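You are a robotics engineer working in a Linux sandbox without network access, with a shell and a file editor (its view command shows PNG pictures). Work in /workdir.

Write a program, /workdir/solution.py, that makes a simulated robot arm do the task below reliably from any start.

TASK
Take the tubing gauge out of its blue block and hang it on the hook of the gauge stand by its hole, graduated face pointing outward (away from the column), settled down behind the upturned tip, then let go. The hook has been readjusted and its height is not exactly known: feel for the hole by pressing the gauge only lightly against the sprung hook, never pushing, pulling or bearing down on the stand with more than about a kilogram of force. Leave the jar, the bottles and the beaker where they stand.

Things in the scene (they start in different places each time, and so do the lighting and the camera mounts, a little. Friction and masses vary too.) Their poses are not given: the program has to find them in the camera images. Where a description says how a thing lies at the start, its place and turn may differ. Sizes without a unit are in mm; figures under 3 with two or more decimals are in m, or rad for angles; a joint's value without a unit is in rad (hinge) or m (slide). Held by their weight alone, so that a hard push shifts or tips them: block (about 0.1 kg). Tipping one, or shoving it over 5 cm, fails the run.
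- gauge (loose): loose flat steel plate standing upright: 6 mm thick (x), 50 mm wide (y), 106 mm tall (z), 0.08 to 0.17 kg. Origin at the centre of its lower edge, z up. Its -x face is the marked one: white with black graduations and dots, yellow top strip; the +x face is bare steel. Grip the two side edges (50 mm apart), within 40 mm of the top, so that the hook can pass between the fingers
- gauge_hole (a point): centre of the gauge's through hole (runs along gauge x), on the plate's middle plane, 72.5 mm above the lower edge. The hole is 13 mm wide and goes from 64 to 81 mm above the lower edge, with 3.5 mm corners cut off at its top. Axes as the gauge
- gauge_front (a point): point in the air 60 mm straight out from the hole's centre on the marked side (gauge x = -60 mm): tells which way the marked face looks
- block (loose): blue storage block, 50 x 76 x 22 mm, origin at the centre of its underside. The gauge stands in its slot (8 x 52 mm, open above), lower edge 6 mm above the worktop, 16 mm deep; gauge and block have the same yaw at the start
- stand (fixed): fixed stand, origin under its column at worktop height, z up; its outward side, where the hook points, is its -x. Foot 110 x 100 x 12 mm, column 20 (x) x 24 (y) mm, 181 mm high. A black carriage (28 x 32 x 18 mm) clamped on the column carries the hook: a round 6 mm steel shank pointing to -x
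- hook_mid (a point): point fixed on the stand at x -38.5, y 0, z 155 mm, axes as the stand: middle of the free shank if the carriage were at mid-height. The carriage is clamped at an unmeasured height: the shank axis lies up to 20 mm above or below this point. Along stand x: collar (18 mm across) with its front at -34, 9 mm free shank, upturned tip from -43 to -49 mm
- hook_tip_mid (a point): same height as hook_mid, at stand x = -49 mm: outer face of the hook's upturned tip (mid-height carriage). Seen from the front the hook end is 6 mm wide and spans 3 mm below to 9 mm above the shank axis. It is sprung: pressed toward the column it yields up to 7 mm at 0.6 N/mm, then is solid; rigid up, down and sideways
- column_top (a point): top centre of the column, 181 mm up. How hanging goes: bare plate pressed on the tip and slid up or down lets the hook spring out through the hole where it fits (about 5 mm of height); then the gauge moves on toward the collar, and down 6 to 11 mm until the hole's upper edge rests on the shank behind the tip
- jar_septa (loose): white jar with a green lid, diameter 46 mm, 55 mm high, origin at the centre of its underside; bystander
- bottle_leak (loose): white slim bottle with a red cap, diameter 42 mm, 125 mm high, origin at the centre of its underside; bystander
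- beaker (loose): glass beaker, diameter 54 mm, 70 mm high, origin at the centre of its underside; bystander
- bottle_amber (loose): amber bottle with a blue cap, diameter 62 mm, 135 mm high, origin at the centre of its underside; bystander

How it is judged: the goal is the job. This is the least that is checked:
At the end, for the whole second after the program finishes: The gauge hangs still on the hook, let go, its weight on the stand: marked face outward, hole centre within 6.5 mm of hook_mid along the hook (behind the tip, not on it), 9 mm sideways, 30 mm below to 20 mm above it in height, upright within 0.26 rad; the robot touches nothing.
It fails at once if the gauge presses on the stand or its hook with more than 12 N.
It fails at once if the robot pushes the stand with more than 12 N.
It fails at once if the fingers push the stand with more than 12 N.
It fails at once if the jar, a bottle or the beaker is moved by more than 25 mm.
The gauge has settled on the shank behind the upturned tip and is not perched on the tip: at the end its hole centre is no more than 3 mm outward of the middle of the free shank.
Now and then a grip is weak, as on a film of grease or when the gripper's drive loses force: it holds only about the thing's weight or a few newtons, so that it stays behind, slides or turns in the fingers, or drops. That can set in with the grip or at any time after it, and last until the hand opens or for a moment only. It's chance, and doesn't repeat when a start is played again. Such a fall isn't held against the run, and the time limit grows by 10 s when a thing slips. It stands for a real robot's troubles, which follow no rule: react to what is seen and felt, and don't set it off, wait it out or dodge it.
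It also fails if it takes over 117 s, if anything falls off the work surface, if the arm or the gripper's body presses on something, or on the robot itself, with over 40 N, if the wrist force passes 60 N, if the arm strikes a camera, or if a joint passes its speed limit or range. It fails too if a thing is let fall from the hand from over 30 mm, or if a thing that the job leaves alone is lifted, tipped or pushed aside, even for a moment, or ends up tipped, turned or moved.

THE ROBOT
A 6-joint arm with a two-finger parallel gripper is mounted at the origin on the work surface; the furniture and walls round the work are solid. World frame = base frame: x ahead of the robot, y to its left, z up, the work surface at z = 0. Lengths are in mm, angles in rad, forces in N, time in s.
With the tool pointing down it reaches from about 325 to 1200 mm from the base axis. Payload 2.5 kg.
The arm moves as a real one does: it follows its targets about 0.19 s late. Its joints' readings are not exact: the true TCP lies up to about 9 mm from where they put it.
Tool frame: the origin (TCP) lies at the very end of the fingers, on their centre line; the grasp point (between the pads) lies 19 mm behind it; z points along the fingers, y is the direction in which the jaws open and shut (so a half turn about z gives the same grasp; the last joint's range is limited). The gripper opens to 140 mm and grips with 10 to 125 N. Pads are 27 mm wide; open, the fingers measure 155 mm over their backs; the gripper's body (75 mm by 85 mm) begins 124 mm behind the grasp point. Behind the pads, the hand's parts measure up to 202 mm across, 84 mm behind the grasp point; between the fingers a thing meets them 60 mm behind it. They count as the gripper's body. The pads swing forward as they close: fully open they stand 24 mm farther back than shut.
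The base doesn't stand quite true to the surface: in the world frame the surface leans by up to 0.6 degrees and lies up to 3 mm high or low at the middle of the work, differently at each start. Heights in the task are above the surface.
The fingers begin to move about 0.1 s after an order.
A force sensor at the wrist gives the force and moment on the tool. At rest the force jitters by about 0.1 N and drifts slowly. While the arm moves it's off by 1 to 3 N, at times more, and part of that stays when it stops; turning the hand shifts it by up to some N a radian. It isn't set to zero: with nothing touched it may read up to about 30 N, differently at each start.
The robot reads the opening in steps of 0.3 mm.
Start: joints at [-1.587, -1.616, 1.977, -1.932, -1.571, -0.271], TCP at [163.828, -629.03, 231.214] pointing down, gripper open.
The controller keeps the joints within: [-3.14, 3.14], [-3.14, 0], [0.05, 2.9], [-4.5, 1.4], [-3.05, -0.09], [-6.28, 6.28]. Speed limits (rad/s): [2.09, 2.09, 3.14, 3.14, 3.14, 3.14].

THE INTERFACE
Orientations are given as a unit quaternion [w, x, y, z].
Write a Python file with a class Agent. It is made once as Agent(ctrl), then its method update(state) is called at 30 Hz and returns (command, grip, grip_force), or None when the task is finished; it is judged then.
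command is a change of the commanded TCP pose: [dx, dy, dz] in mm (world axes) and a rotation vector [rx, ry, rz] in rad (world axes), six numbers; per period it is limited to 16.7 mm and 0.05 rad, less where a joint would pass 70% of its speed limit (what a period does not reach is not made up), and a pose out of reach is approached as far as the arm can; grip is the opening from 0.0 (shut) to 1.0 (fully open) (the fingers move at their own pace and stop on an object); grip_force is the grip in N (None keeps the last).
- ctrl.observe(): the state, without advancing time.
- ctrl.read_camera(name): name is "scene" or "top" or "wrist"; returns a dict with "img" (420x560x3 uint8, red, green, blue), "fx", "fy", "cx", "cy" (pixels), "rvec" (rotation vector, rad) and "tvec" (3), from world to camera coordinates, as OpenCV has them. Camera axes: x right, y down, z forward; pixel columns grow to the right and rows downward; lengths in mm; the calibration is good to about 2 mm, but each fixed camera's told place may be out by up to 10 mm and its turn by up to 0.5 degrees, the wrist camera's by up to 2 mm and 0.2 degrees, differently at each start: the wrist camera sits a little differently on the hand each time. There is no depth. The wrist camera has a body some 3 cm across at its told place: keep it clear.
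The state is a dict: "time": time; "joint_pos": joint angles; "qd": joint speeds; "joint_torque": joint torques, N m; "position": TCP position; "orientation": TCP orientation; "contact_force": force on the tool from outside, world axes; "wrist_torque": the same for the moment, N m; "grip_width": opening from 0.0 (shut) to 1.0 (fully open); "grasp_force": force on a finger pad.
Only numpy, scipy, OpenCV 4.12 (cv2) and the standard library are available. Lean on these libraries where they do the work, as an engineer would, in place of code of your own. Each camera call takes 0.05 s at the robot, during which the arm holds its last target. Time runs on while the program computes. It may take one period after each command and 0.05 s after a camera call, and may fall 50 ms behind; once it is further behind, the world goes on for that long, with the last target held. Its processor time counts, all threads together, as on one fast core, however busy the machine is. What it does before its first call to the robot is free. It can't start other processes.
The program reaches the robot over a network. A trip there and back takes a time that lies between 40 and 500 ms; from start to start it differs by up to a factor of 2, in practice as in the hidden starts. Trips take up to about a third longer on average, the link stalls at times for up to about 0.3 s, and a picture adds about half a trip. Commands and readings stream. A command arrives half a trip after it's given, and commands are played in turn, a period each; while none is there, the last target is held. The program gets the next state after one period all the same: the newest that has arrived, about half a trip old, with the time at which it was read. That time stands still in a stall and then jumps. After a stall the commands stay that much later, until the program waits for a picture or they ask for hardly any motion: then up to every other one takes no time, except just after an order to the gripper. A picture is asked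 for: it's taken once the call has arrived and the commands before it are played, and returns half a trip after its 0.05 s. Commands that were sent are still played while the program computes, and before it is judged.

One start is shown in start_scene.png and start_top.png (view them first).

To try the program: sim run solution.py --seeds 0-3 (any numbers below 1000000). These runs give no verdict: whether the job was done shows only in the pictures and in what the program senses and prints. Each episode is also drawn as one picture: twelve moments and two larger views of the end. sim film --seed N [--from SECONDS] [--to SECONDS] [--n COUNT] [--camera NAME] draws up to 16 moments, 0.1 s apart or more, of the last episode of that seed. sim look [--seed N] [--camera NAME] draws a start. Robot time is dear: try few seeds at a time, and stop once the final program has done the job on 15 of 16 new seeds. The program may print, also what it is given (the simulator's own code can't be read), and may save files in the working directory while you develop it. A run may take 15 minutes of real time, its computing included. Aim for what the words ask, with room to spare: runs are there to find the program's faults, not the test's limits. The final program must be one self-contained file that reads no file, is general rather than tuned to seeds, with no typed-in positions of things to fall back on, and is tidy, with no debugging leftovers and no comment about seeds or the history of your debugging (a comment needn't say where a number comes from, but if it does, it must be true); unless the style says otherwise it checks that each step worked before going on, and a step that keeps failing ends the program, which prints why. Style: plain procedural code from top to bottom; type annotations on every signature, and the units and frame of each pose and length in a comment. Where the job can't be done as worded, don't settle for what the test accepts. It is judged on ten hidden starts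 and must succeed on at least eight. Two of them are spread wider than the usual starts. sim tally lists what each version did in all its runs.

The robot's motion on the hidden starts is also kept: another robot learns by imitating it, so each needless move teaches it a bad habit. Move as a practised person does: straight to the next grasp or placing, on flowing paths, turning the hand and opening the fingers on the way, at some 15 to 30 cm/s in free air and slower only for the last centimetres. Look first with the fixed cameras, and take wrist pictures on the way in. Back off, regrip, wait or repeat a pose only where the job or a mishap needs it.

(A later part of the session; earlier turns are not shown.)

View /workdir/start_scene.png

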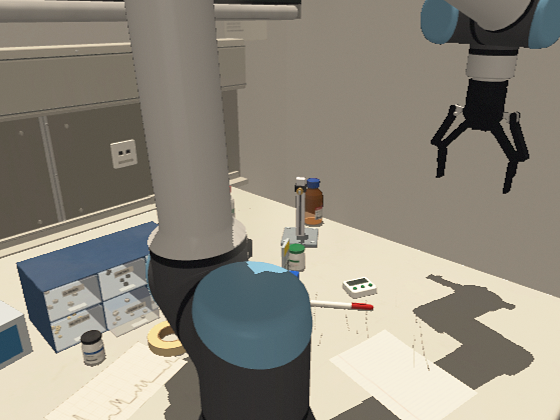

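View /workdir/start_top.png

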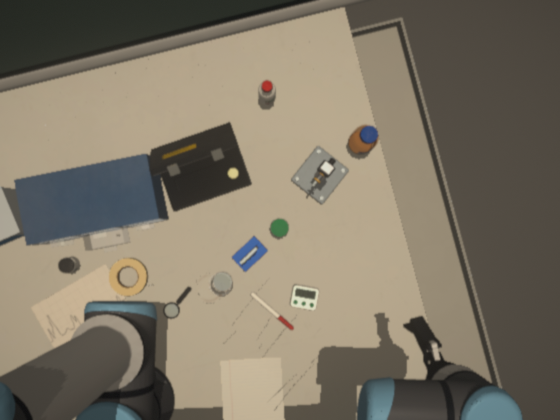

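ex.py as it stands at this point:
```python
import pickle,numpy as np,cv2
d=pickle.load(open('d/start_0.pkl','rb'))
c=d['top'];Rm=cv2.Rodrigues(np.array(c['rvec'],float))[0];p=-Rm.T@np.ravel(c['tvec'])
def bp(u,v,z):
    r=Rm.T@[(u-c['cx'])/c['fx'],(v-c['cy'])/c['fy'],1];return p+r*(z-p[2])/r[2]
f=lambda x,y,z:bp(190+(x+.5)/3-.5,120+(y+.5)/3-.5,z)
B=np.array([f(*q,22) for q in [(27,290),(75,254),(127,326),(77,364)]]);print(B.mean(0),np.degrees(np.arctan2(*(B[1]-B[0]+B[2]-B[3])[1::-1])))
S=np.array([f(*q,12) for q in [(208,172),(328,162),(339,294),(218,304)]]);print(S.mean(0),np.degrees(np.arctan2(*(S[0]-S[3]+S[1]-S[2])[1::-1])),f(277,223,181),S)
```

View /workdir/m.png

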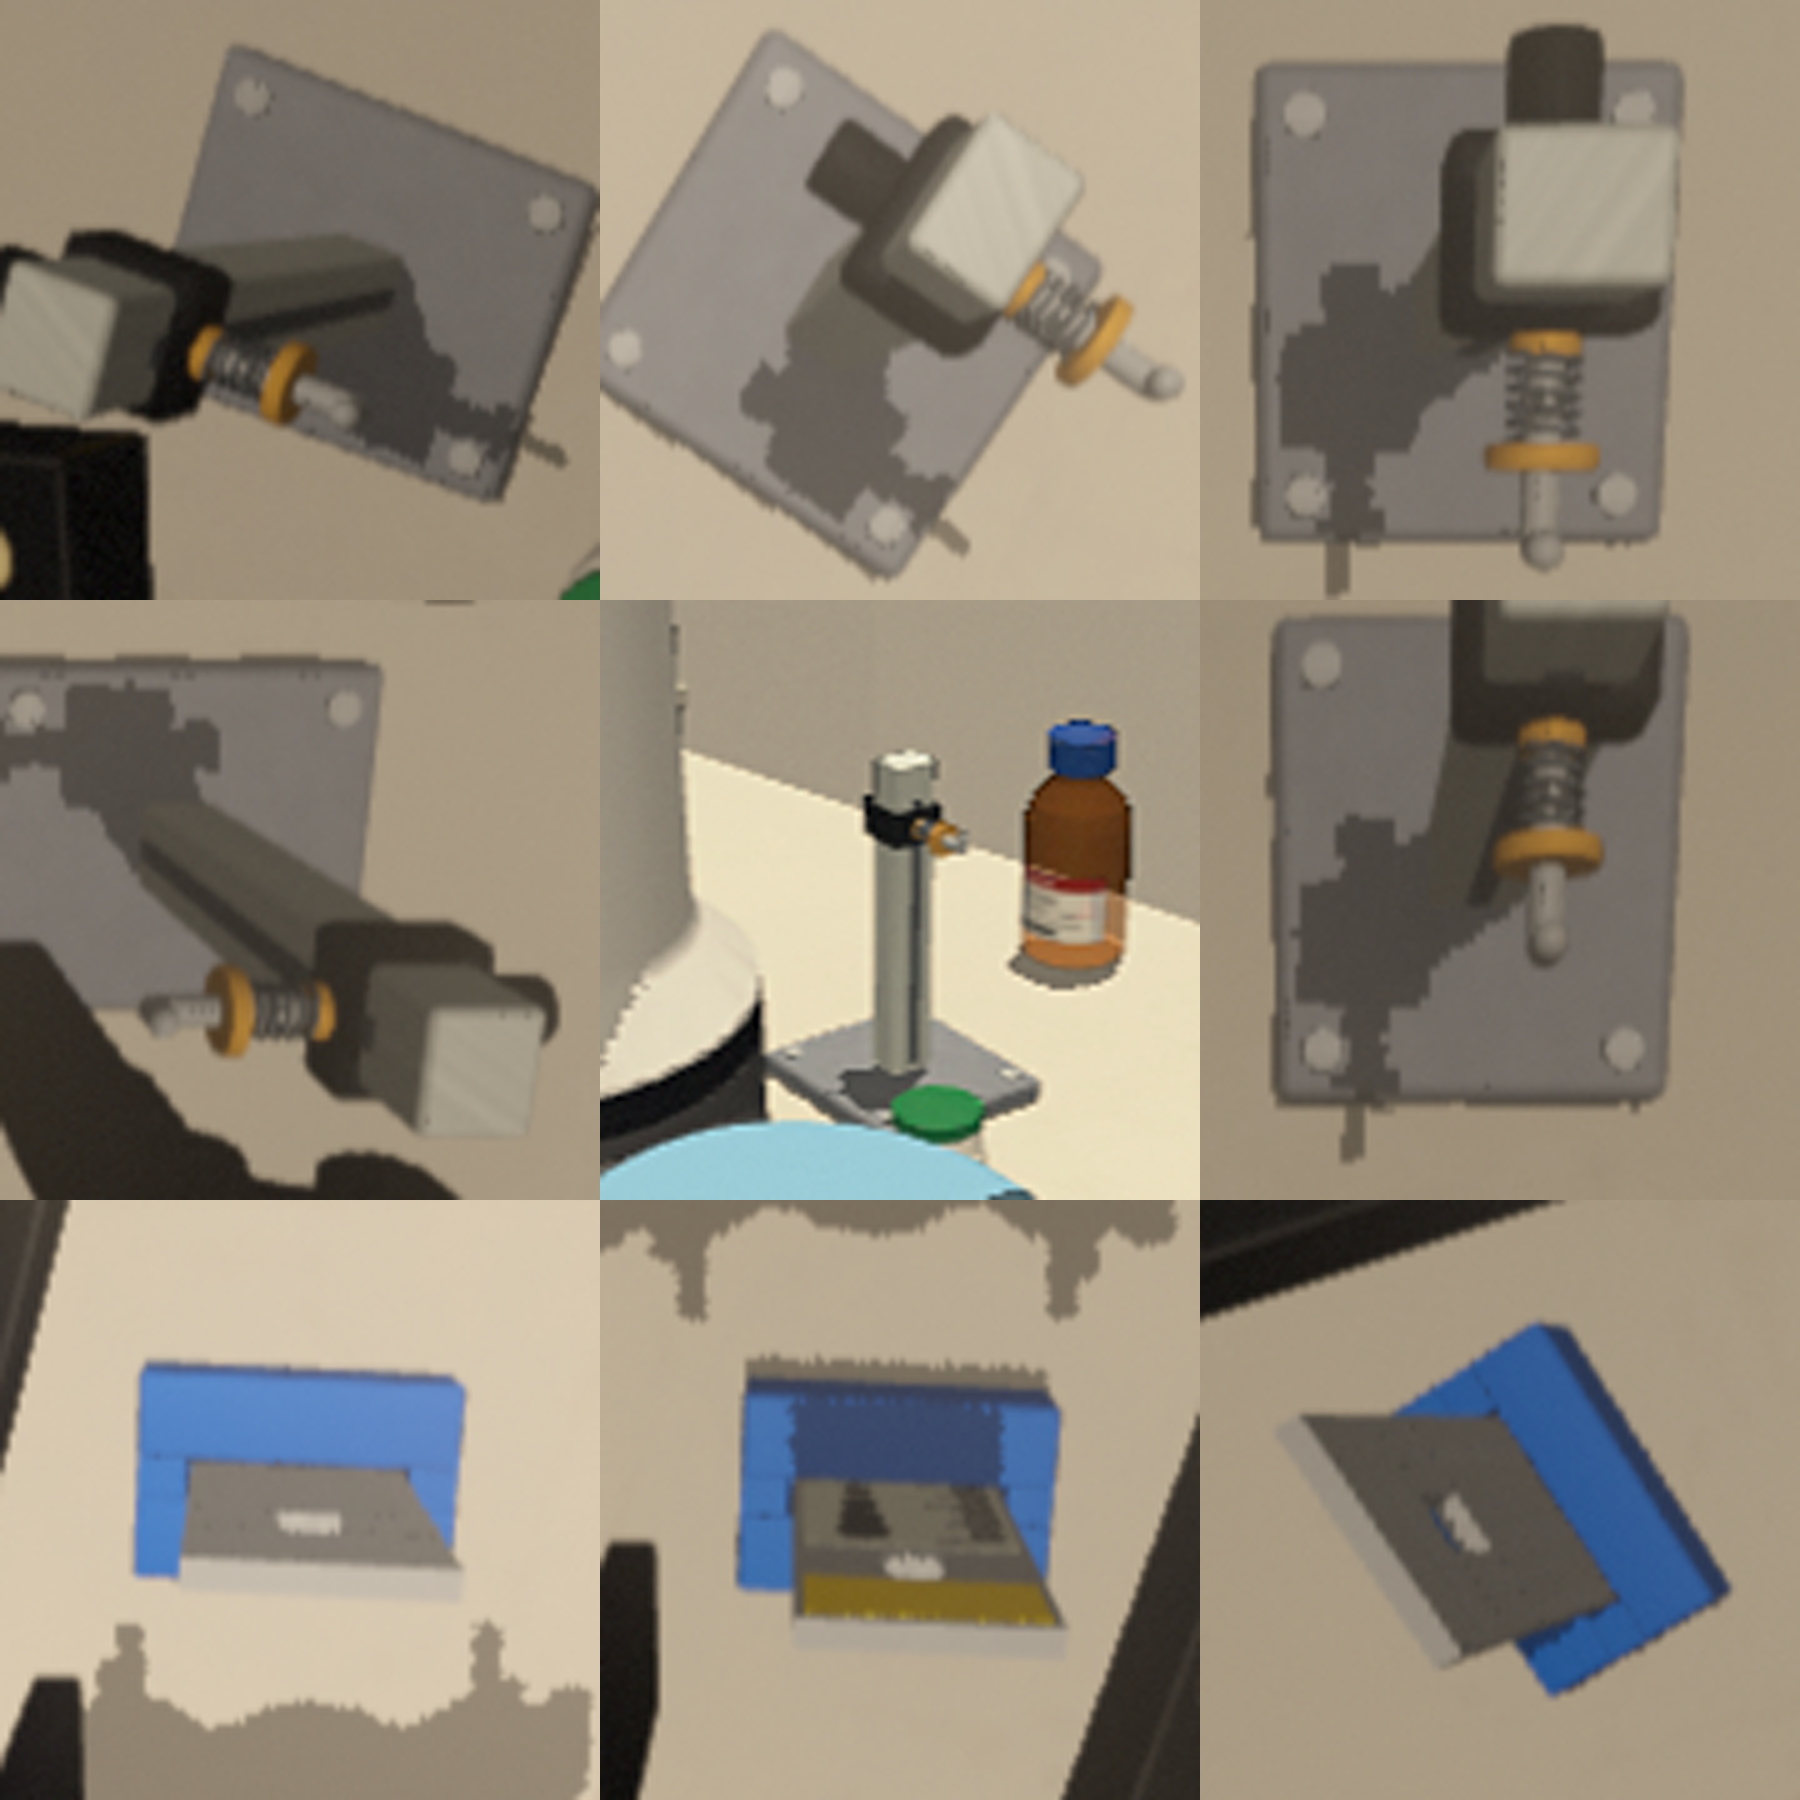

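```bash
cd /workdir; mkdir -p tops; for i in 1 2 3 4 5 6; do cp pics/look_$i.png tops/t$i.png; done; for s in $(seq 7 36); do f=$(sim look --seed $s --camera top | awk '{print $2}'); cp $f tops/t$s.png; done
python3 -c "
import cv2,numpy as np
ims=[cv2.imread(f'tops/t{i}.png')[60:340,140:420] for i in range(1,37)]
cv2.imwrite('m.png',np.vstack([np.hstack(ims[i:i+6]) for i in range(0,36,6)]))"
cat > plot.py <<'E'
import cv2,numpy as np
def plot(fn,panels,W=1600,H=230):
    out=[]
    for title,t,ys in panels:
        im=np.full((H,W,3),255,np.uint8);ys=np.array(ys,float).reshape(len(t),-1);t=np.array(t,float)
        lo,hi=np.nanmin(ys),np.nanmax(ys);hi+=1e-6
        X=lambda t_:60+(t_-t.min())/(np.ptp(t)+1e-9)*(W-70);Y=lambda y:H-20-(y-lo)/(hi-lo)*(H-40)
        def ticks(a,b,n):
            s=10**np.floor(np.log10((b-a)/n));s*=[k for k in(1,2,5,10) if (b-a)/(s*k)<=n][0];return np.arange(np.ceil(a/s)*s,b,s)
        for v in ticks(lo,hi,9):cv2.line(im,(60,int(Y(v))),(W,int(Y(v))),(225,)*3);cv2.putText(im,'%g'%round(v,4),(2,int(Y(v))+4),0,.4,(0,0,0))
        for v in ticks(t.min(),t.max(),25):cv2.line(im,(int(X(v)),10),(int(X(v)),H-20),(225,)*3);cv2.putText(im,'%g'%round(v,3),(int(X(v))-8,H-5),0,.4,(0,0,0))
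        for k in range(ys.shape[1]):cv2.polylines(im,[np.int32(np.c_[X(t),Y(ys[:,k])])],False,[(0,0,220),(0,150,0),(220,0,0),(0,160,200),(160,0,160),(0,0,0)][k%6],1,cv2.LINE_AA)
        cv2.putText(im,title,(70,14),0,.5,(0,0,0));out.append(im)
    cv2.imwrite(fn,np.vstack(out))
E
python3 -c "
import pickle,numpy as np
from plot import plot
P,L=pickle.load(open('d/p1.pkl','rb'));L=[l for l in L if l[0]['time']<17]
g=lambda k:np.array([l[0][k] for l in L]);t=g('time')
plot('p.png',[('pos',t,g('position')),('F',t,g('contact_force')-g('contact_force')[0]),('M',t,g('wrist_torque')),('tau',t,g('joint_torque')-g('joint_torque')[0]),('w',t,g('grip_width'))])"
```

View /workdir/m.png

View /workdir/p.png

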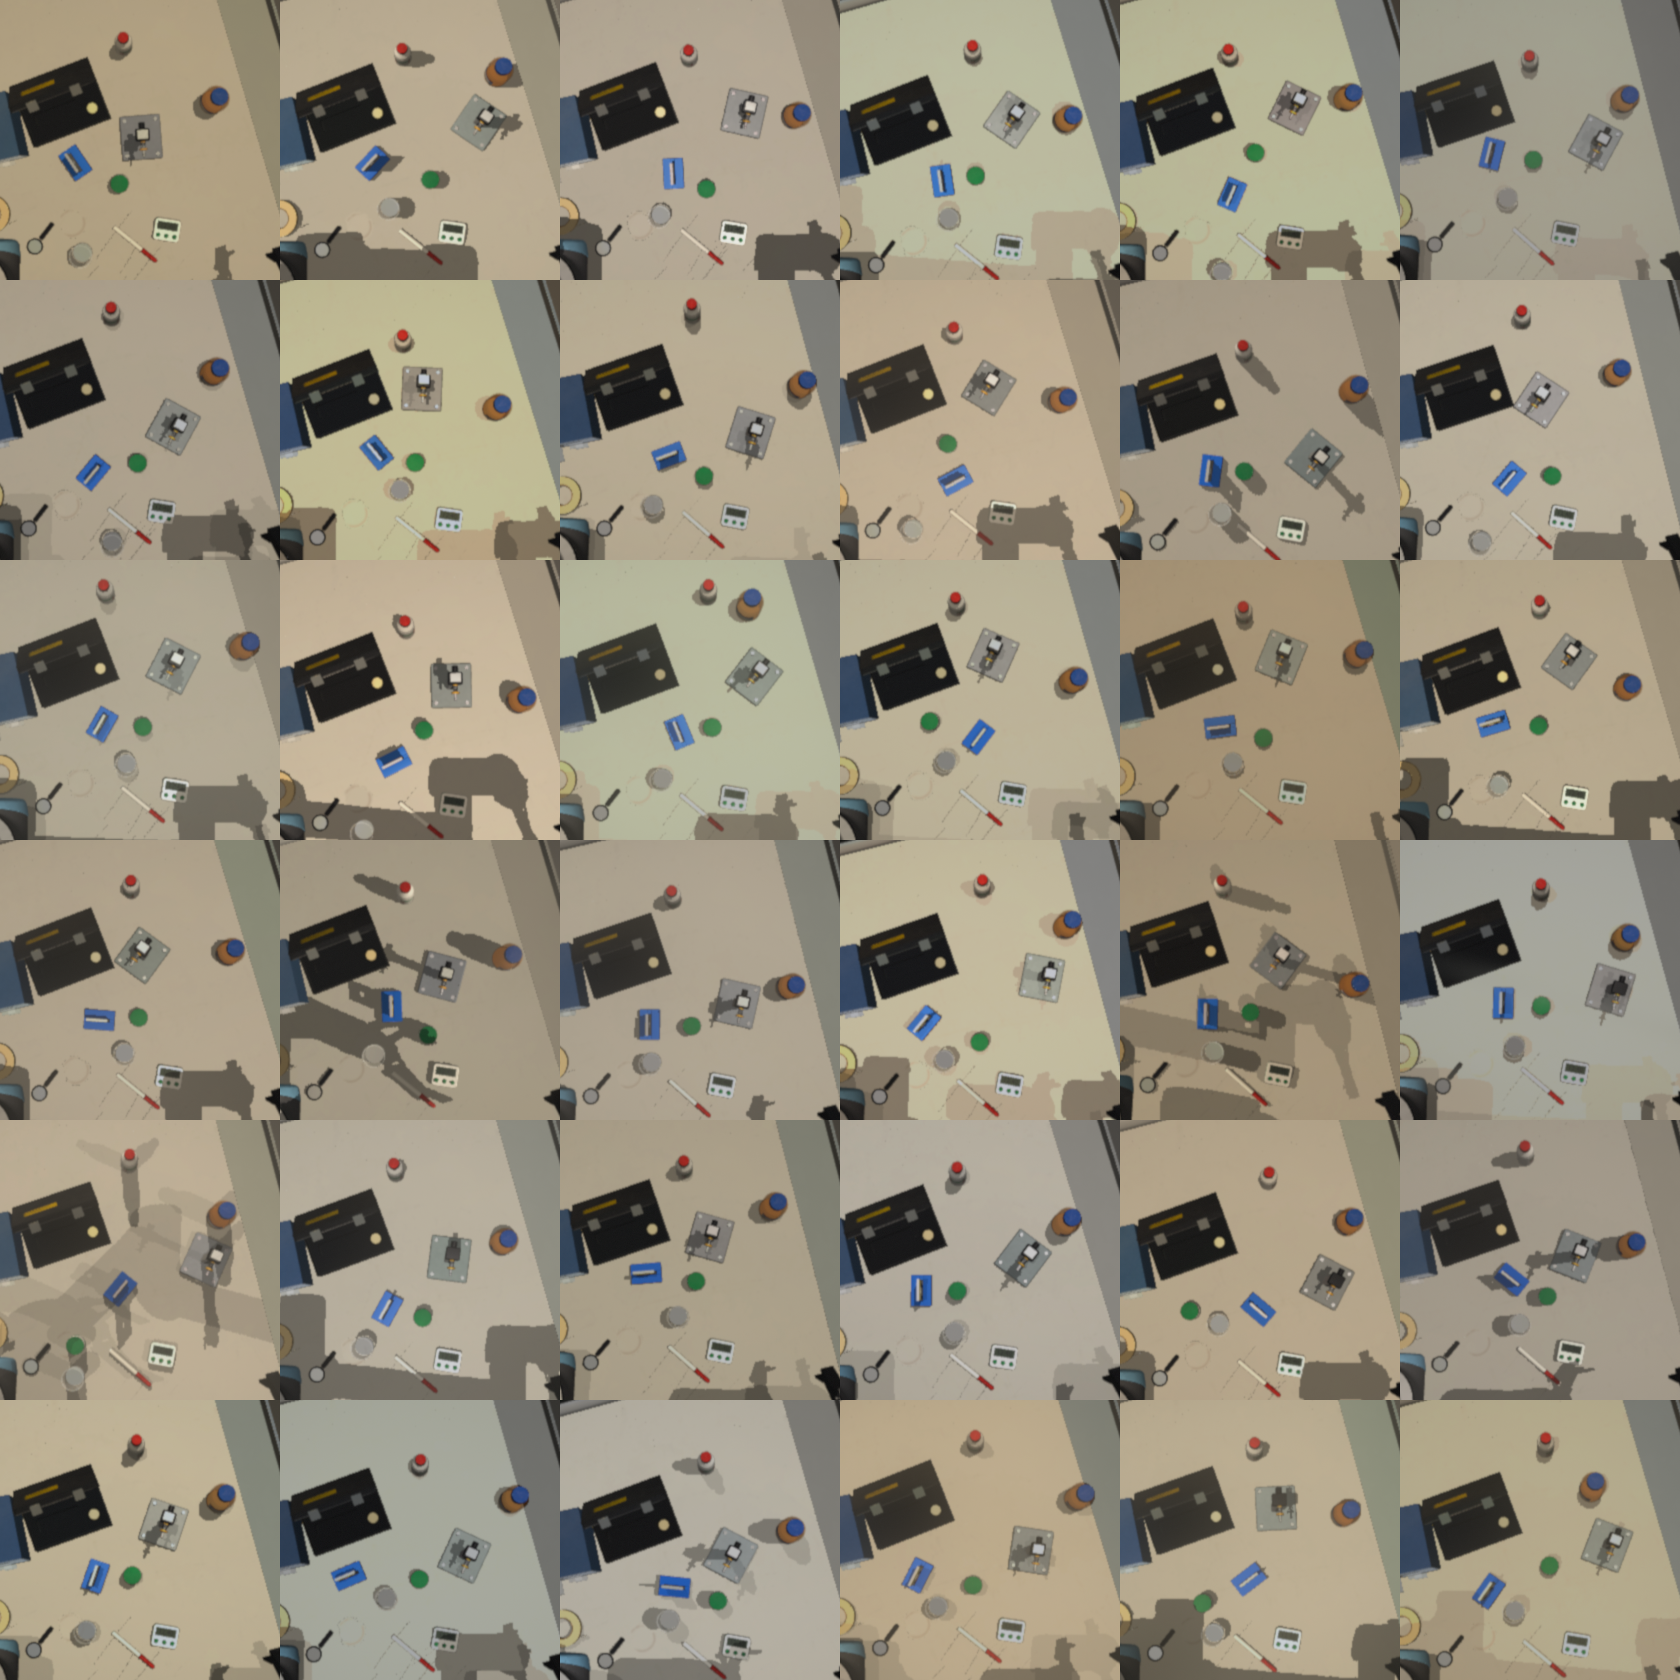

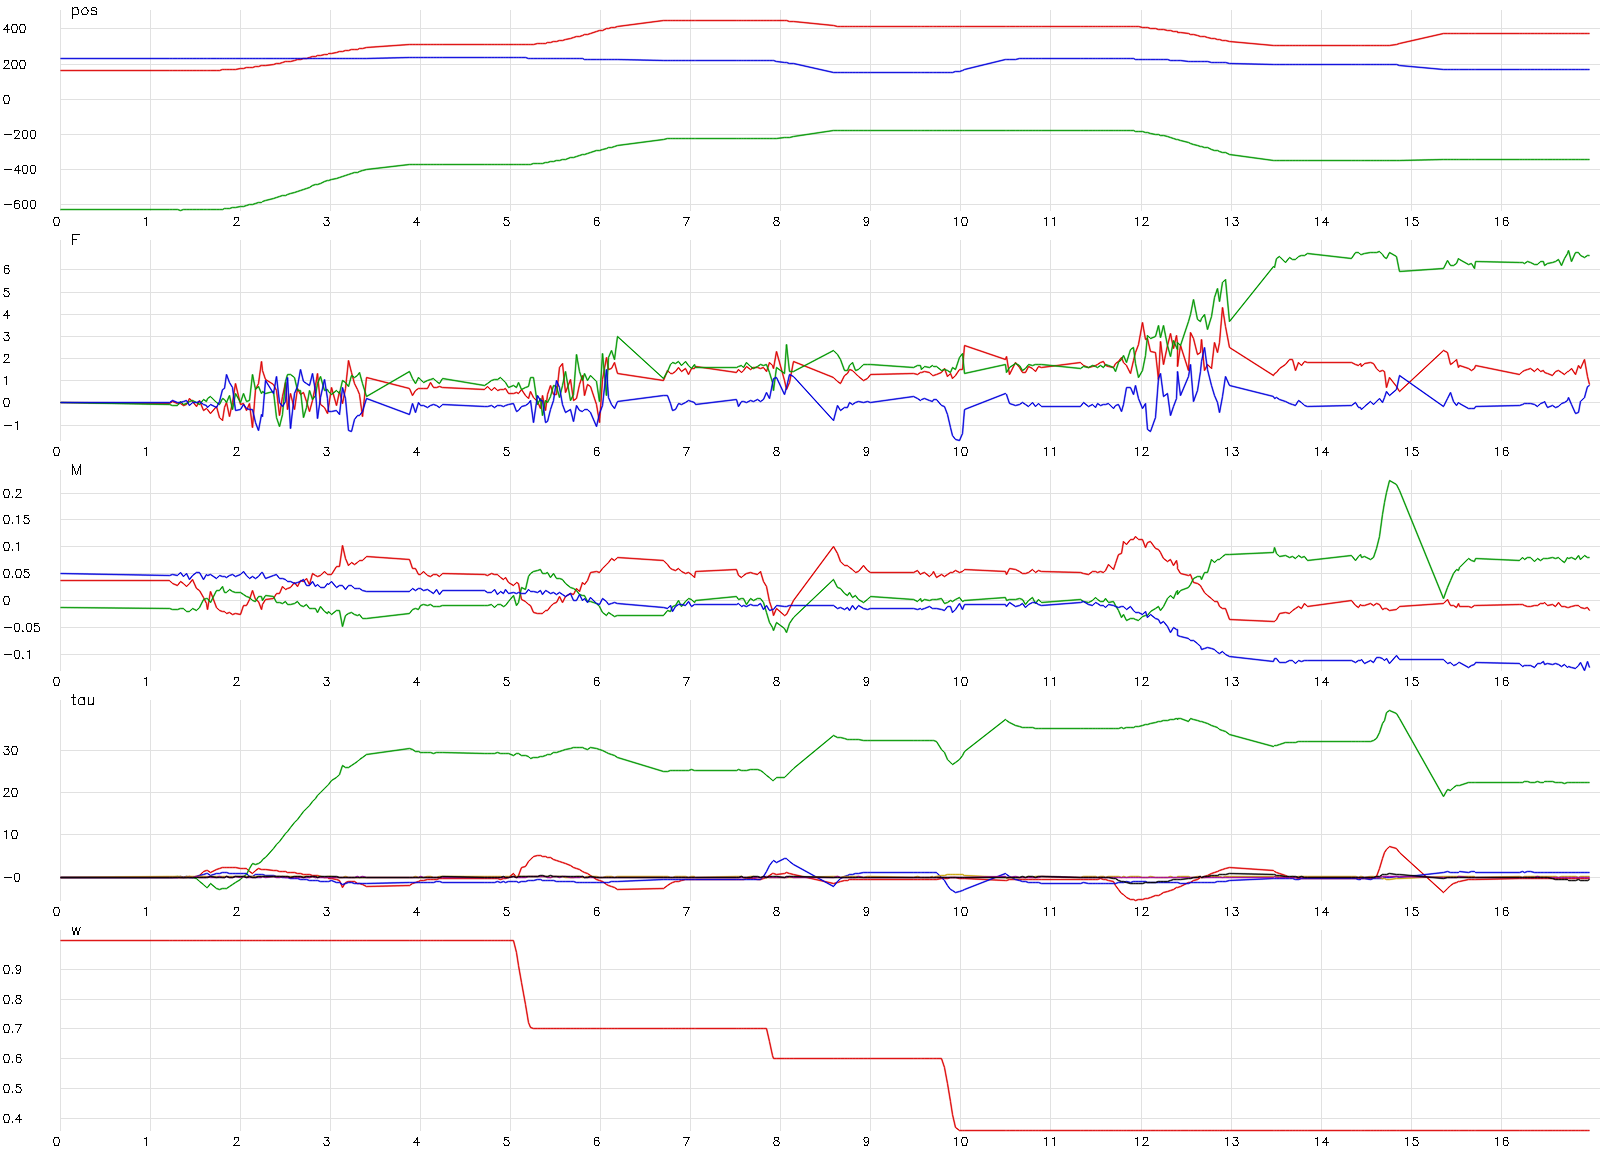

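```bash
cd /workdir; cat > vis.py <<'E'
from typing import Callable, Generator, NamedTuple, Optional

import cv2
import numpy as np
from scipy.ndimage import maximum_filter
from scipy.optimize import least_squares
from scipy.spatial.transform import Rotation

Array = np.ndarray
UP = np.array([0.0, 0.0, 1.0])

GAUGE_BOX = np.array([[-3.0, -25, 0], [3, 25, 106]])
BLOCK_BOX = np.array([[-25.0, -38, 0], [25, 38, 22]])
FOOT_BOX = np.array([[-55.0, -50, 0], [55, 50, 12]])
COLUMN_BOX = np.array([[-10.0, -12, 12], [10, 12, 181]])
CARRIAGE_BOX = np.array([[-14.0, -16, -9], [14, 16, 9]])
SLOT_FLOOR = 6.0
HOOK_MID = 155.0
SCREW = np.array([43.0, 38.0, 13.0]); SCREW_R=4.5
COLLAR_X=(-34.,-31.)
BUSH_X=(-18.,-14.);BUSH_R=5.5

class View(NamedTuple):
    image: Array
    intrinsics: Array
    pose: Array

class Edges(NamedTuple):
    points: Array
    tangents: Array
    modes: Array

class Fit(NamedTuple):
    pose: Array
    shape: Array
    spread: Array
    support: float

def make_pose(position, rotvec=(0,0,0)):
    pose = np.eye(4)
    pose[:3, :3] = cv2.Rodrigues(np.asarray(rotvec, float))[0]
    pose[:3, 3] = position
    return pose

def apply(pose, points):
    return points @ pose[:3, :3].T + pose[:3, 3]

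def yaw_of(pose):
    return float(np.arctan2(pose[1,0],pose[0,0]))

def make_view(shot):
    pose = np.linalg.inv(make_pose(np.ravel(shot["tvec"]), np.ravel(shot["rvec"])))
    return View(cv2.GaussianBlur(shot["img"].astype(np.float32), (0, 0), 0.6), np.array([shot[k] for k in ("fx", "fy", "cx", "cy")]), pose)

def project(view, points):
    local = (points - view.pose[:3, 3]) @ view.pose[:3, :3]
    return local[..., :2] / np.maximum(local[..., 2:], 1.0) * view.intrinsics[:2] + view.intrinsics[2:]

def unproject(view, pixels, height):
    flat = (pixels - view.intrinsics[2:]) / view.intrinsics[:2]
    rays = np.c_[flat, np.ones(len(flat))] @ view.pose[:3, :3].T
    return view.pose[:3, 3] + rays * (height - view.pose[2, 3]) / rays[:, 2:]

def sample(image, pixels):
    return cv2.remap(image, pixels.astype(np.float32), None, cv2.INTER_LINEAR, borderMode=cv2.BORDER_REPLICATE)

def in_frame(view, pixels, margin):
    return np.all((pixels > margin) & (pixels < np.array(view.image.shape[1::-1]) - margin), axis=-1)

def box_edges(box, eye, step, trim=3.0):
    facing = np.array([eye < box[0], eye > box[1]])
    rows = []
    for axis in range(3):
        a, b = (axis + 1) % 3, (axis + 2) % 3
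        length = box[1, axis] - box[0, axis] - 2 * trim
        if length<=0: continue
        along = np.linspace(box[0, axis] + trim, box[1, axis] - trim, int(length / step) + 2)
        for i, j in np.ndindex(2, 2):
            if facing[i, a] or facing[j, b]:
                row = np.zeros((len(along), 6))
                row[:, axis], row[:, a], row[:, b], row[:, 3 + axis] = along, box[i, a], box[j, b], 1.0
                rows.append(row)
    return np.vstack(rows)

def circle_edges(centre, radius, axis, count):
    angle = np.arange(count) * 2 * np.pi / count
    flat = np.c_[np.zeros(count), np.cos(angle), np.sin(angle)]
    radial = np.roll(flat, axis, axis=1)
    return np.c_[centre + radius * radial, np.cross(np.eye(3)[axis], radial)]

def rod_edges(ends, radius, height, eye, count=24):
    rows=[]
    for x, outward in zip(ends, (-1, 1)):
        centre=np.array([x,0,height])
        rim = circle_edges(centre, radius, 0, count)
        side = np.sum((rim[:, :3] - centre) * (eye - rim[:, :3]), axis=1) > 0
        cap = (eye[0] - x) * outward > 0
        rows.append(rim[side != cap])
    across = np.cross([1.0, 0, 0], eye - centre); across *= radius / np.linalg.norm(across)
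    for x in np.linspace(*ends, int((ends[1]-ends[0])/1.5)+2)[1:-1]:
        rows.append([[*(np.array([x,0,height])+s*across),1,0,0] for s in (-1,1)])
    return np.vstack(rows)

def hidden_by(box, points, eye):
    rays = eye - points + 1e-9
    hits = (np.array([box[0] + 0.3, box[1] - 0.3])[:, None] - points) / rays
    enter, leave = hits.min(0).max(1), hits.max(0).min(1)
    return (enter < leave) & (leave > 0)

def assemble(parts, solids, eye, shape):
    rows = np.vstack([p for p, _ in parts])
    modes = np.concatenate([np.broadcast_to(m, (len(p), len(shape), 3)) for p, m in parts])
    keep = ~np.any([hidden_by(b, rows[:, :3], eye) for b in solids], axis=0)
    return Edges((rows[:, :3] - shape @ modes)[keep], rows[keep, 3:], modes[keep])

def stand_model(eye, shape):
    h, c = shape
    fixed, carried, sprung = np.zeros((2, 3)), np.array([UP, 0*UP]), np.array([UP, [1, 0, 0]])
    carriage = CARRIAGE_BOX + h * UP
    head = COLUMN_BOX.copy(); head[0,2]=h+9
    top = box_edges(head, eye, 2.0); top=top[top[:,2]>h+10]
    foot = box_edges(FOOT_BOX, eye, 7.0)
    parts = [(foot, fixed), (top, fixed), (box_edges(carriage, eye, 3.0,4.0), carried),
             (rod_edges(np.array(COLLAR_X)+c, 9.0, h, eye,40), sprung), (rod_edges(BUSH_X, BUSH_R, h, eye,16), carried)]
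    parts += [(circle_edges(SCREW * [i, j, 1], SCREW_R, 2, 10), fixed) for i in (-1, 1) for j in (-1, 1)]
    return assemble(parts, [FOOT_BOX, COLUMN_BOX, carriage,np.array([[-46+c,-2.5,h-2.5],[-14,2.5,h+2.5]])], eye, shape)

def stored_model(eye, shape):
    gauge = GAUGE_BOX + SLOT_FLOOR * UP + np.r_[shape[:2],0]
    gauge[0,2]=22
    rows = box_edges(gauge, eye, 4.0,2.0)
    modes = np.zeros((len(rows),3,3)); modes[:,0,0]=modes[:,1,1]=1; modes[:,2,0]=(rows[:,2]-22)/90
    rows[:,0]+=shape[2]*modes[:,2,0]
    return assemble([(box_edges(BLOCK_BOX, eye, 4.0), np.zeros((3,3))), (rows, modes)], [BLOCK_BOX, gauge], eye, shape)

def edges_in_view(view, model, pose, shape, blocked):
    edges = model(apply(np.linalg.inv(pose), view.pose[:3, 3]), shape)
    world = apply(pose, edges.points + shape @ edges.modes)
    pixels = project(view, world)
    along = project(view, world + edges.tangents @ pose[:3, :3].T) - pixels
    normals = along[:, ::-1] * [-1, 1] / (np.linalg.norm(along, axis=1, keepdims=True) + 1e-9)
    keep = in_frame(view, pixels, 3) & ~blocked(world)
    return Edges(*(a[keep] for a in edges)), pixels[keep], normals[keep]

def nearest_edges(view, pixels, normals, reach):
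    steps = np.arange(-reach - 1, reach + 1.01, 0.5)
    colours = sample(view.image, pixels[:, None] + steps[None, :, None] * normals[:, None])
    slope = np.linalg.norm(colours[:, 2:] - colours[:, :-2], axis=2)
    left, mid, right = slope[:, :-2], slope[:, 1:-1], slope[:, 2:]
    offsets = steps[2:-2]
    merit = np.sqrt(mid) * ((mid >= left) & (mid > right) & (mid > 5)) * np.exp(-(offsets / reach) ** 2)
    best = np.arange(len(pixels)), merit.argmax(axis=1)
    fine = 0.25 * (left - right)[best] / np.minimum((left - 2 * mid + right)[best], -1e-6)
    return offsets[best[1]] + fine, merit[best] > 0

def fit_model(view, model, pose, shape, prior, blocked, reaches=(4,2.5,1.5,1.5), start=None):
    x = np.zeros(len(prior)) if start is None else start/prior
    for reach in reaches:
        d = x * prior
        edges, pixels, normals = edges_in_view(view, model, pose @ make_pose(d[:3], d[3:6]), shape + d[6:], blocked)
        if len(pixels) < 20: return Fit(pose, shape, prior, 0.0)
        offsets, found = nearest_edges(view, pixels, normals, reach)
        targets = pixels + offsets[:, None] * normals
        def residuals(x):
            d = x * prior
            world = apply(pose @ make_pose(d[:3], d[3:6]), edges.points + (shape + d[6:]) @ edges.modes)
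            miss = np.sum((project(view, world) - targets) * normals, axis=1)[found]
            soft = reach / 3
            return np.r_[np.sign(miss) * soft * np.sqrt(np.log1p((miss / soft) ** 2))/0.6, x]
        result = least_squares(residuals, x, method="lm", ftol=1e-3)
        x = result.x
    d = x * prior
    spread = prior * np.sqrt(np.diag(np.linalg.inv(result.jac.T @ result.jac)))
    return Fit(pose @ make_pose(d[:3], d[3:6]), shape + d[6:], spread, float(np.mean(found & (np.abs(offsets) < 0.8))))

def edge_field(view):
    gx, gy = (cv2.Sobel(view.image, cv2.CV_32F, *o, scale=0.125) for o in ((1, 0), (0, 1)))
    xx, yy, xy = (cv2.transform(p, np.ones((1, 3))) for p in (gx * gx, gy * gy, gx * gy))
    energy = xx + yy + 40.0
    return cv2.GaussianBlur(np.dstack([(xx - yy) / energy, 2 * xy / energy]), (0, 0), 0.7)

def edge_scores(view, field, model, pose, shape, shifts, blocked):
    edges, pixels, normals = edges_in_view(view, model, pose, shape, blocked)
    if len(pixels)<20: return np.zeros(len(shifts))
    world = apply(pose, edges.points + shape @ edges.modes)
    seen = sample(field, project(view, world + shifts[:, None]))
    wanted = np.c_[normals[:, 0] ** 2 - normals[:, 1] ** 2, 2 * normals[:, 0] * normals[:, 1]]
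    return np.einsum("snk,nk->s", seen, wanted) / len(pixels)

def grid(reach, step):
    a=np.arange(-reach,reach+1e-6,step)
    return np.array([[x,y,0] for x in a for y in a])

def nothing(p): return np.zeros(len(p),bool)

def search(view, field, model, poses, shapes, shifts, blocked):
    best=(-1,)
    for pose in poses:
        for shape in shapes:
            s=edge_scores(view, field, model, pose, shape, shifts, blocked)
            if s.max()>best[0]: best=(s.max(), make_pose(shifts[s.argmax()])@pose, shape)
    return best

def find_block(view):
    red, green, blue = cv2.split(view.image)
    mask = ((blue > 1.5 * red + 8) & (blue > 1.15 * green)).astype(np.uint8)
    mask = cv2.morphologyEx(mask, cv2.MORPH_CLOSE, np.ones((5, 5), np.uint8))
    best=(18,None)
    for contour in cv2.findContours(mask, cv2.RETR_EXTERNAL, cv2.CHAIN_APPROX_SIMPLE)[0]:
        outline = unproject(view, contour[:, 0].astype(float), 22)[:, :2]
        centre, size, angle = cv2.minAreaRect(outline.astype(np.float32))
        misfit = np.abs(np.sort(size) - [50, 76]).sum()
        if misfit<best[0]: best=(misfit, make_pose([*centre, 0], UP * np.radians(angle + 90 * (size[0] > size[1]))))
    return best

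def find_stand(view, field):
    red, green, blue = cv2.split(view.image)
    warm = (red - blue) / (red + blue + 40)
    spots = warm - cv2.morphologyEx(warm, cv2.MORPH_OPEN, np.ones((5, 5), np.uint8))
    rows, cols = np.nonzero(spots == maximum_filter(spots, 7))
    order = np.argsort(-spots[rows, cols])[:60]
    collars = unproject(view, np.c_[cols, rows][order].astype(float), HOOK_MID) * [1, 1, 0]
    shape=np.array([HOOK_MID,0.])
    res=[]
    middle=view.pose[:3,3]*[1,1,0]
    for yaw in np.radians(np.arange(0,360,6)):
        pose=make_pose(middle,UP*yaw)
        shifts=(collars[:,None]+grid(2.5,2.5)+32.5*pose[:3,0]-middle).reshape(-1,3)
        s=edge_scores(view, field, stand_model, pose, shape, shifts, nothing)
        res.append((s.max(),make_pose(shifts[s.argmax()])@pose,s.argmax()//9))
    res.sort(key=lambda r:-r[0])
    return res
E
cat > t1.py <<'E'
from vis import *
import pickle,time
np.set_printoptions(precision=2,suppress=True,linewidth=150)
d=pickle.load(open('d/start_0.pkl','rb'))['top']
def overlay(view,model,pose,shape,size=60,z=4,raw=None,blocked=nothing):
    e,p,n=edges_in_view(view,model,pose,shape,blocked)
    c=np.clip(np.int32((p.min(0)+p.max(0))/2)-size//2,0,[560-size,420-size]) if len(p) else np.zeros(2,int)
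    im=cv2.resize(np.uint8(view.image if raw is None else raw)[c[1]:c[1]+size,c[0]:c[0]+size,::-1],None,fx=z,fy=z,interpolation=cv2.INTER_CUBIC)
    for q in (p-c+.5)*z-.5: cv2.circle(im,tuple(np.int32(q*16)),14,(0,0,255),-1,cv2.LINE_AA,4)
    return im
def mont(ims,c,fn='m.png'):
    ims=list(ims)
    while len(ims)%c: ims.append(ims[0]*0)
    cv2.imwrite(fn,np.vstack([np.hstack(ims[i:i+c]) for i in range(0,len(ims),c)]))
if __name__=='__main__':
  ims=[]
  for i in range(1,37):
    d['img']=cv2.imread(f'tops/t{i}.png')[...,::-1].copy();t=time.process_time();v=make_view(d);f=edge_field(v)
    m,b=find_block(v);r=find_stand(v,f);s=r[0]
    other=[q[0] for q in r if np.linalg.norm(q[1][:3,3]-s[1][:3,3])>15][0]
    print(i,'%.1f'%m,b[:2,3],'%.0f'%np.degrees(yaw_of(b)),'| %.2f %.2f rank %d'%(s[0],other,s[2]),s[1][:2,3],'%.0f'%np.degrees(yaw_of(s[1])),'%.2fs'%(time.process_time()-t))
    ims.append(overlay(v,stand_model,s[1],np.array([155.,0]),70))
  mont(ims,6)
E
python3 t1.py
```

View /workdir/m.png

```text
1 4.3 [ 416.15 -175.33] 123 | 0.43 0.32 rank 8 [ 476.49 -337.86] 6 0.51s
2 5.9 [ 414.57 -217.85] 46 | 0.41 0.35 rank 7 [ 511.87 -477.34] -36 0.43s
3 7.8 [ 388.36 -267.26] 92 | 0.37 0.35 rank 5 [ 534.03 -119.98] -162 0.44s
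4 4.3 [ 371.42 -239.68] 98 | 0.38 0.29 rank 8 [ 519.69 -413.62] -36 0.52s
5 6.8 [ 337.8  -263.08] 66 | 0.33 0.33 rank 4 [ 524.73 -114.45] -156 0.42s
6 8.3 [ 437.37 -215.68] 75 | 0.31 0.25 rank 5 [ 465.43 -469.36] -30 0.43s
7 3.3 [ 342.85 -217.39] 50 | 0.47 0.34 rank 9 [ 451.04 -416.24] -30 0.54s
8 7.9 [ 391.39 -226.67] 128 | 0.34 0.30 rank 6 [ 548.97 -339.91] 0 0.41s
9 7.7 [ 382.72 -256.14] 19 | 0.28 0.26 rank 11 [ 441.97 -456.3 ] -18 0.51s
10 9.6 [ 323.3  -271.01] 27 | 0.39 0.29 rank 0 [ 551.19 -358.49] -30 0.44s
11 1.4 [ 347.02 -212.16] 81 | 0.33 0.27 rank 0 [ 512.07 -115.23] -162 0.58s
12 6.0 [ 327.87 -256.26] 49 | 0.32 0.29 rank 9 [ 523.75 -337.07] -42 0.45s
13 6.0 [ 411.29 -240.41] 59 | 0.43 0.31 rank 4 [ 550.19 -416.34] -30 0.45s
14 5.7 [ 319.8  -267.09] 25 | 0.33 0.32 rank 9 [ 510.19 -409.61] 0 0.54s
15 6.1 [ 391.27 -281.57] 111 | 0.30 0.30 rank 4 [ 529.89 -465.28] -42 0.42s
16 7.1 [ 378.36 -327.91] 52 | 0.36 0.36 rank 6 [ 534.03 -122.48] -162 0.55s
17 9.3 [ 404.67 -235.72] 6 | 0.43 0.27 rank 5 [ 572.25 -388.84] -24 0.44s
18 6.6 [ 413.43 -218.53] 16 | 0.33 0.31 rank 5 [ 527.25 -126.17] -162 0.51s
19 10.5 [ 373.46 -232.84] 175 | 0.31 0.29 rank 5 [ 534.36 -339.33] -36 0.51s
20 7.1 [ 405.4  -264.06] 89 | 0.34 0.28 rank 4 [ 476.97 -389.29] -12 0.41s
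21 14.5 [ 362.83 -208.71] 89 | 0.35 0.31 rank 2 [ 414.8  -423.54] -12 0.42s
22 5.9 [ 366.68 -195.97] 50 | 0.37 0.36 rank 10 [ 475.17 -483.92] -12 0.40s
23 9.6 [ 388.34 -205.5 ] 89 | 0.35 0.33 rank 5 [ 518.26 -378.84] -42 0.48s
24 9.5 [ 414.3  -242.38] 89 | 0.39 0.28 rank 6 [ 443.24 -504.75] -18 0.39s
25 11.0 [ 398.24 -284.21] 50 | 0.35 0.33 rank 3 [ 470.82 -497.54] -24 0.39s
26 7.3 [ 351.63 -251.79] 60 | 0.30 0.27 rank 2 [ 524.41 -109.65] -168 0.48s
27 6.5 [ 438.14 -201.77] 3 | 0.43 0.31 rank 6 [ 527.47 -358.97] -18 0.39s
28 7.1 [ 397.15 -188.71] 89 | 0.33 0.32 rank 4 [529.23 -90.23] -168 0.49s
29 7.9 [ 348.67 -326.8 ] 138 | 0.31 0.28 rank 7 [ 514.86 -117.15] -174 0.37s
30 5.5 [ 422.91 -263.1 ] 140 | 0.34 0.33 rank 7 [ 482.19 -419.12] -18 0.47s
31 6.4 [ 382.43 -223.37] 71 | 0.31 0.31 rank 0 [ 533.41 -105.83] -156 0.41s
32 3.5 [ 384.59 -158.65] 22 | 0.35 0.30 rank 10 [ 432.18 -443.3 ] -24 0.53s
33 4.5 [ 356.09 -268.98] 173 | 0.37 0.35 rank 9 [ 435.22 -404.36] -24 0.40s
34 10.0 [ 385.68 -180.27] 62 | 0.44 0.30 rank 9 [ 440.44 -458.97] -12 0.55s
35 8.7 [ 373.32 -304.54] 36 | 0.31 0.23 rank 6 [ 526.72 -110.12] -156 0.40s
36 6.4 [ 346.7 -206.8] 54 | 0.28 0.28 rank 5 [ 516.9  -125.98] -174 0.39s
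```

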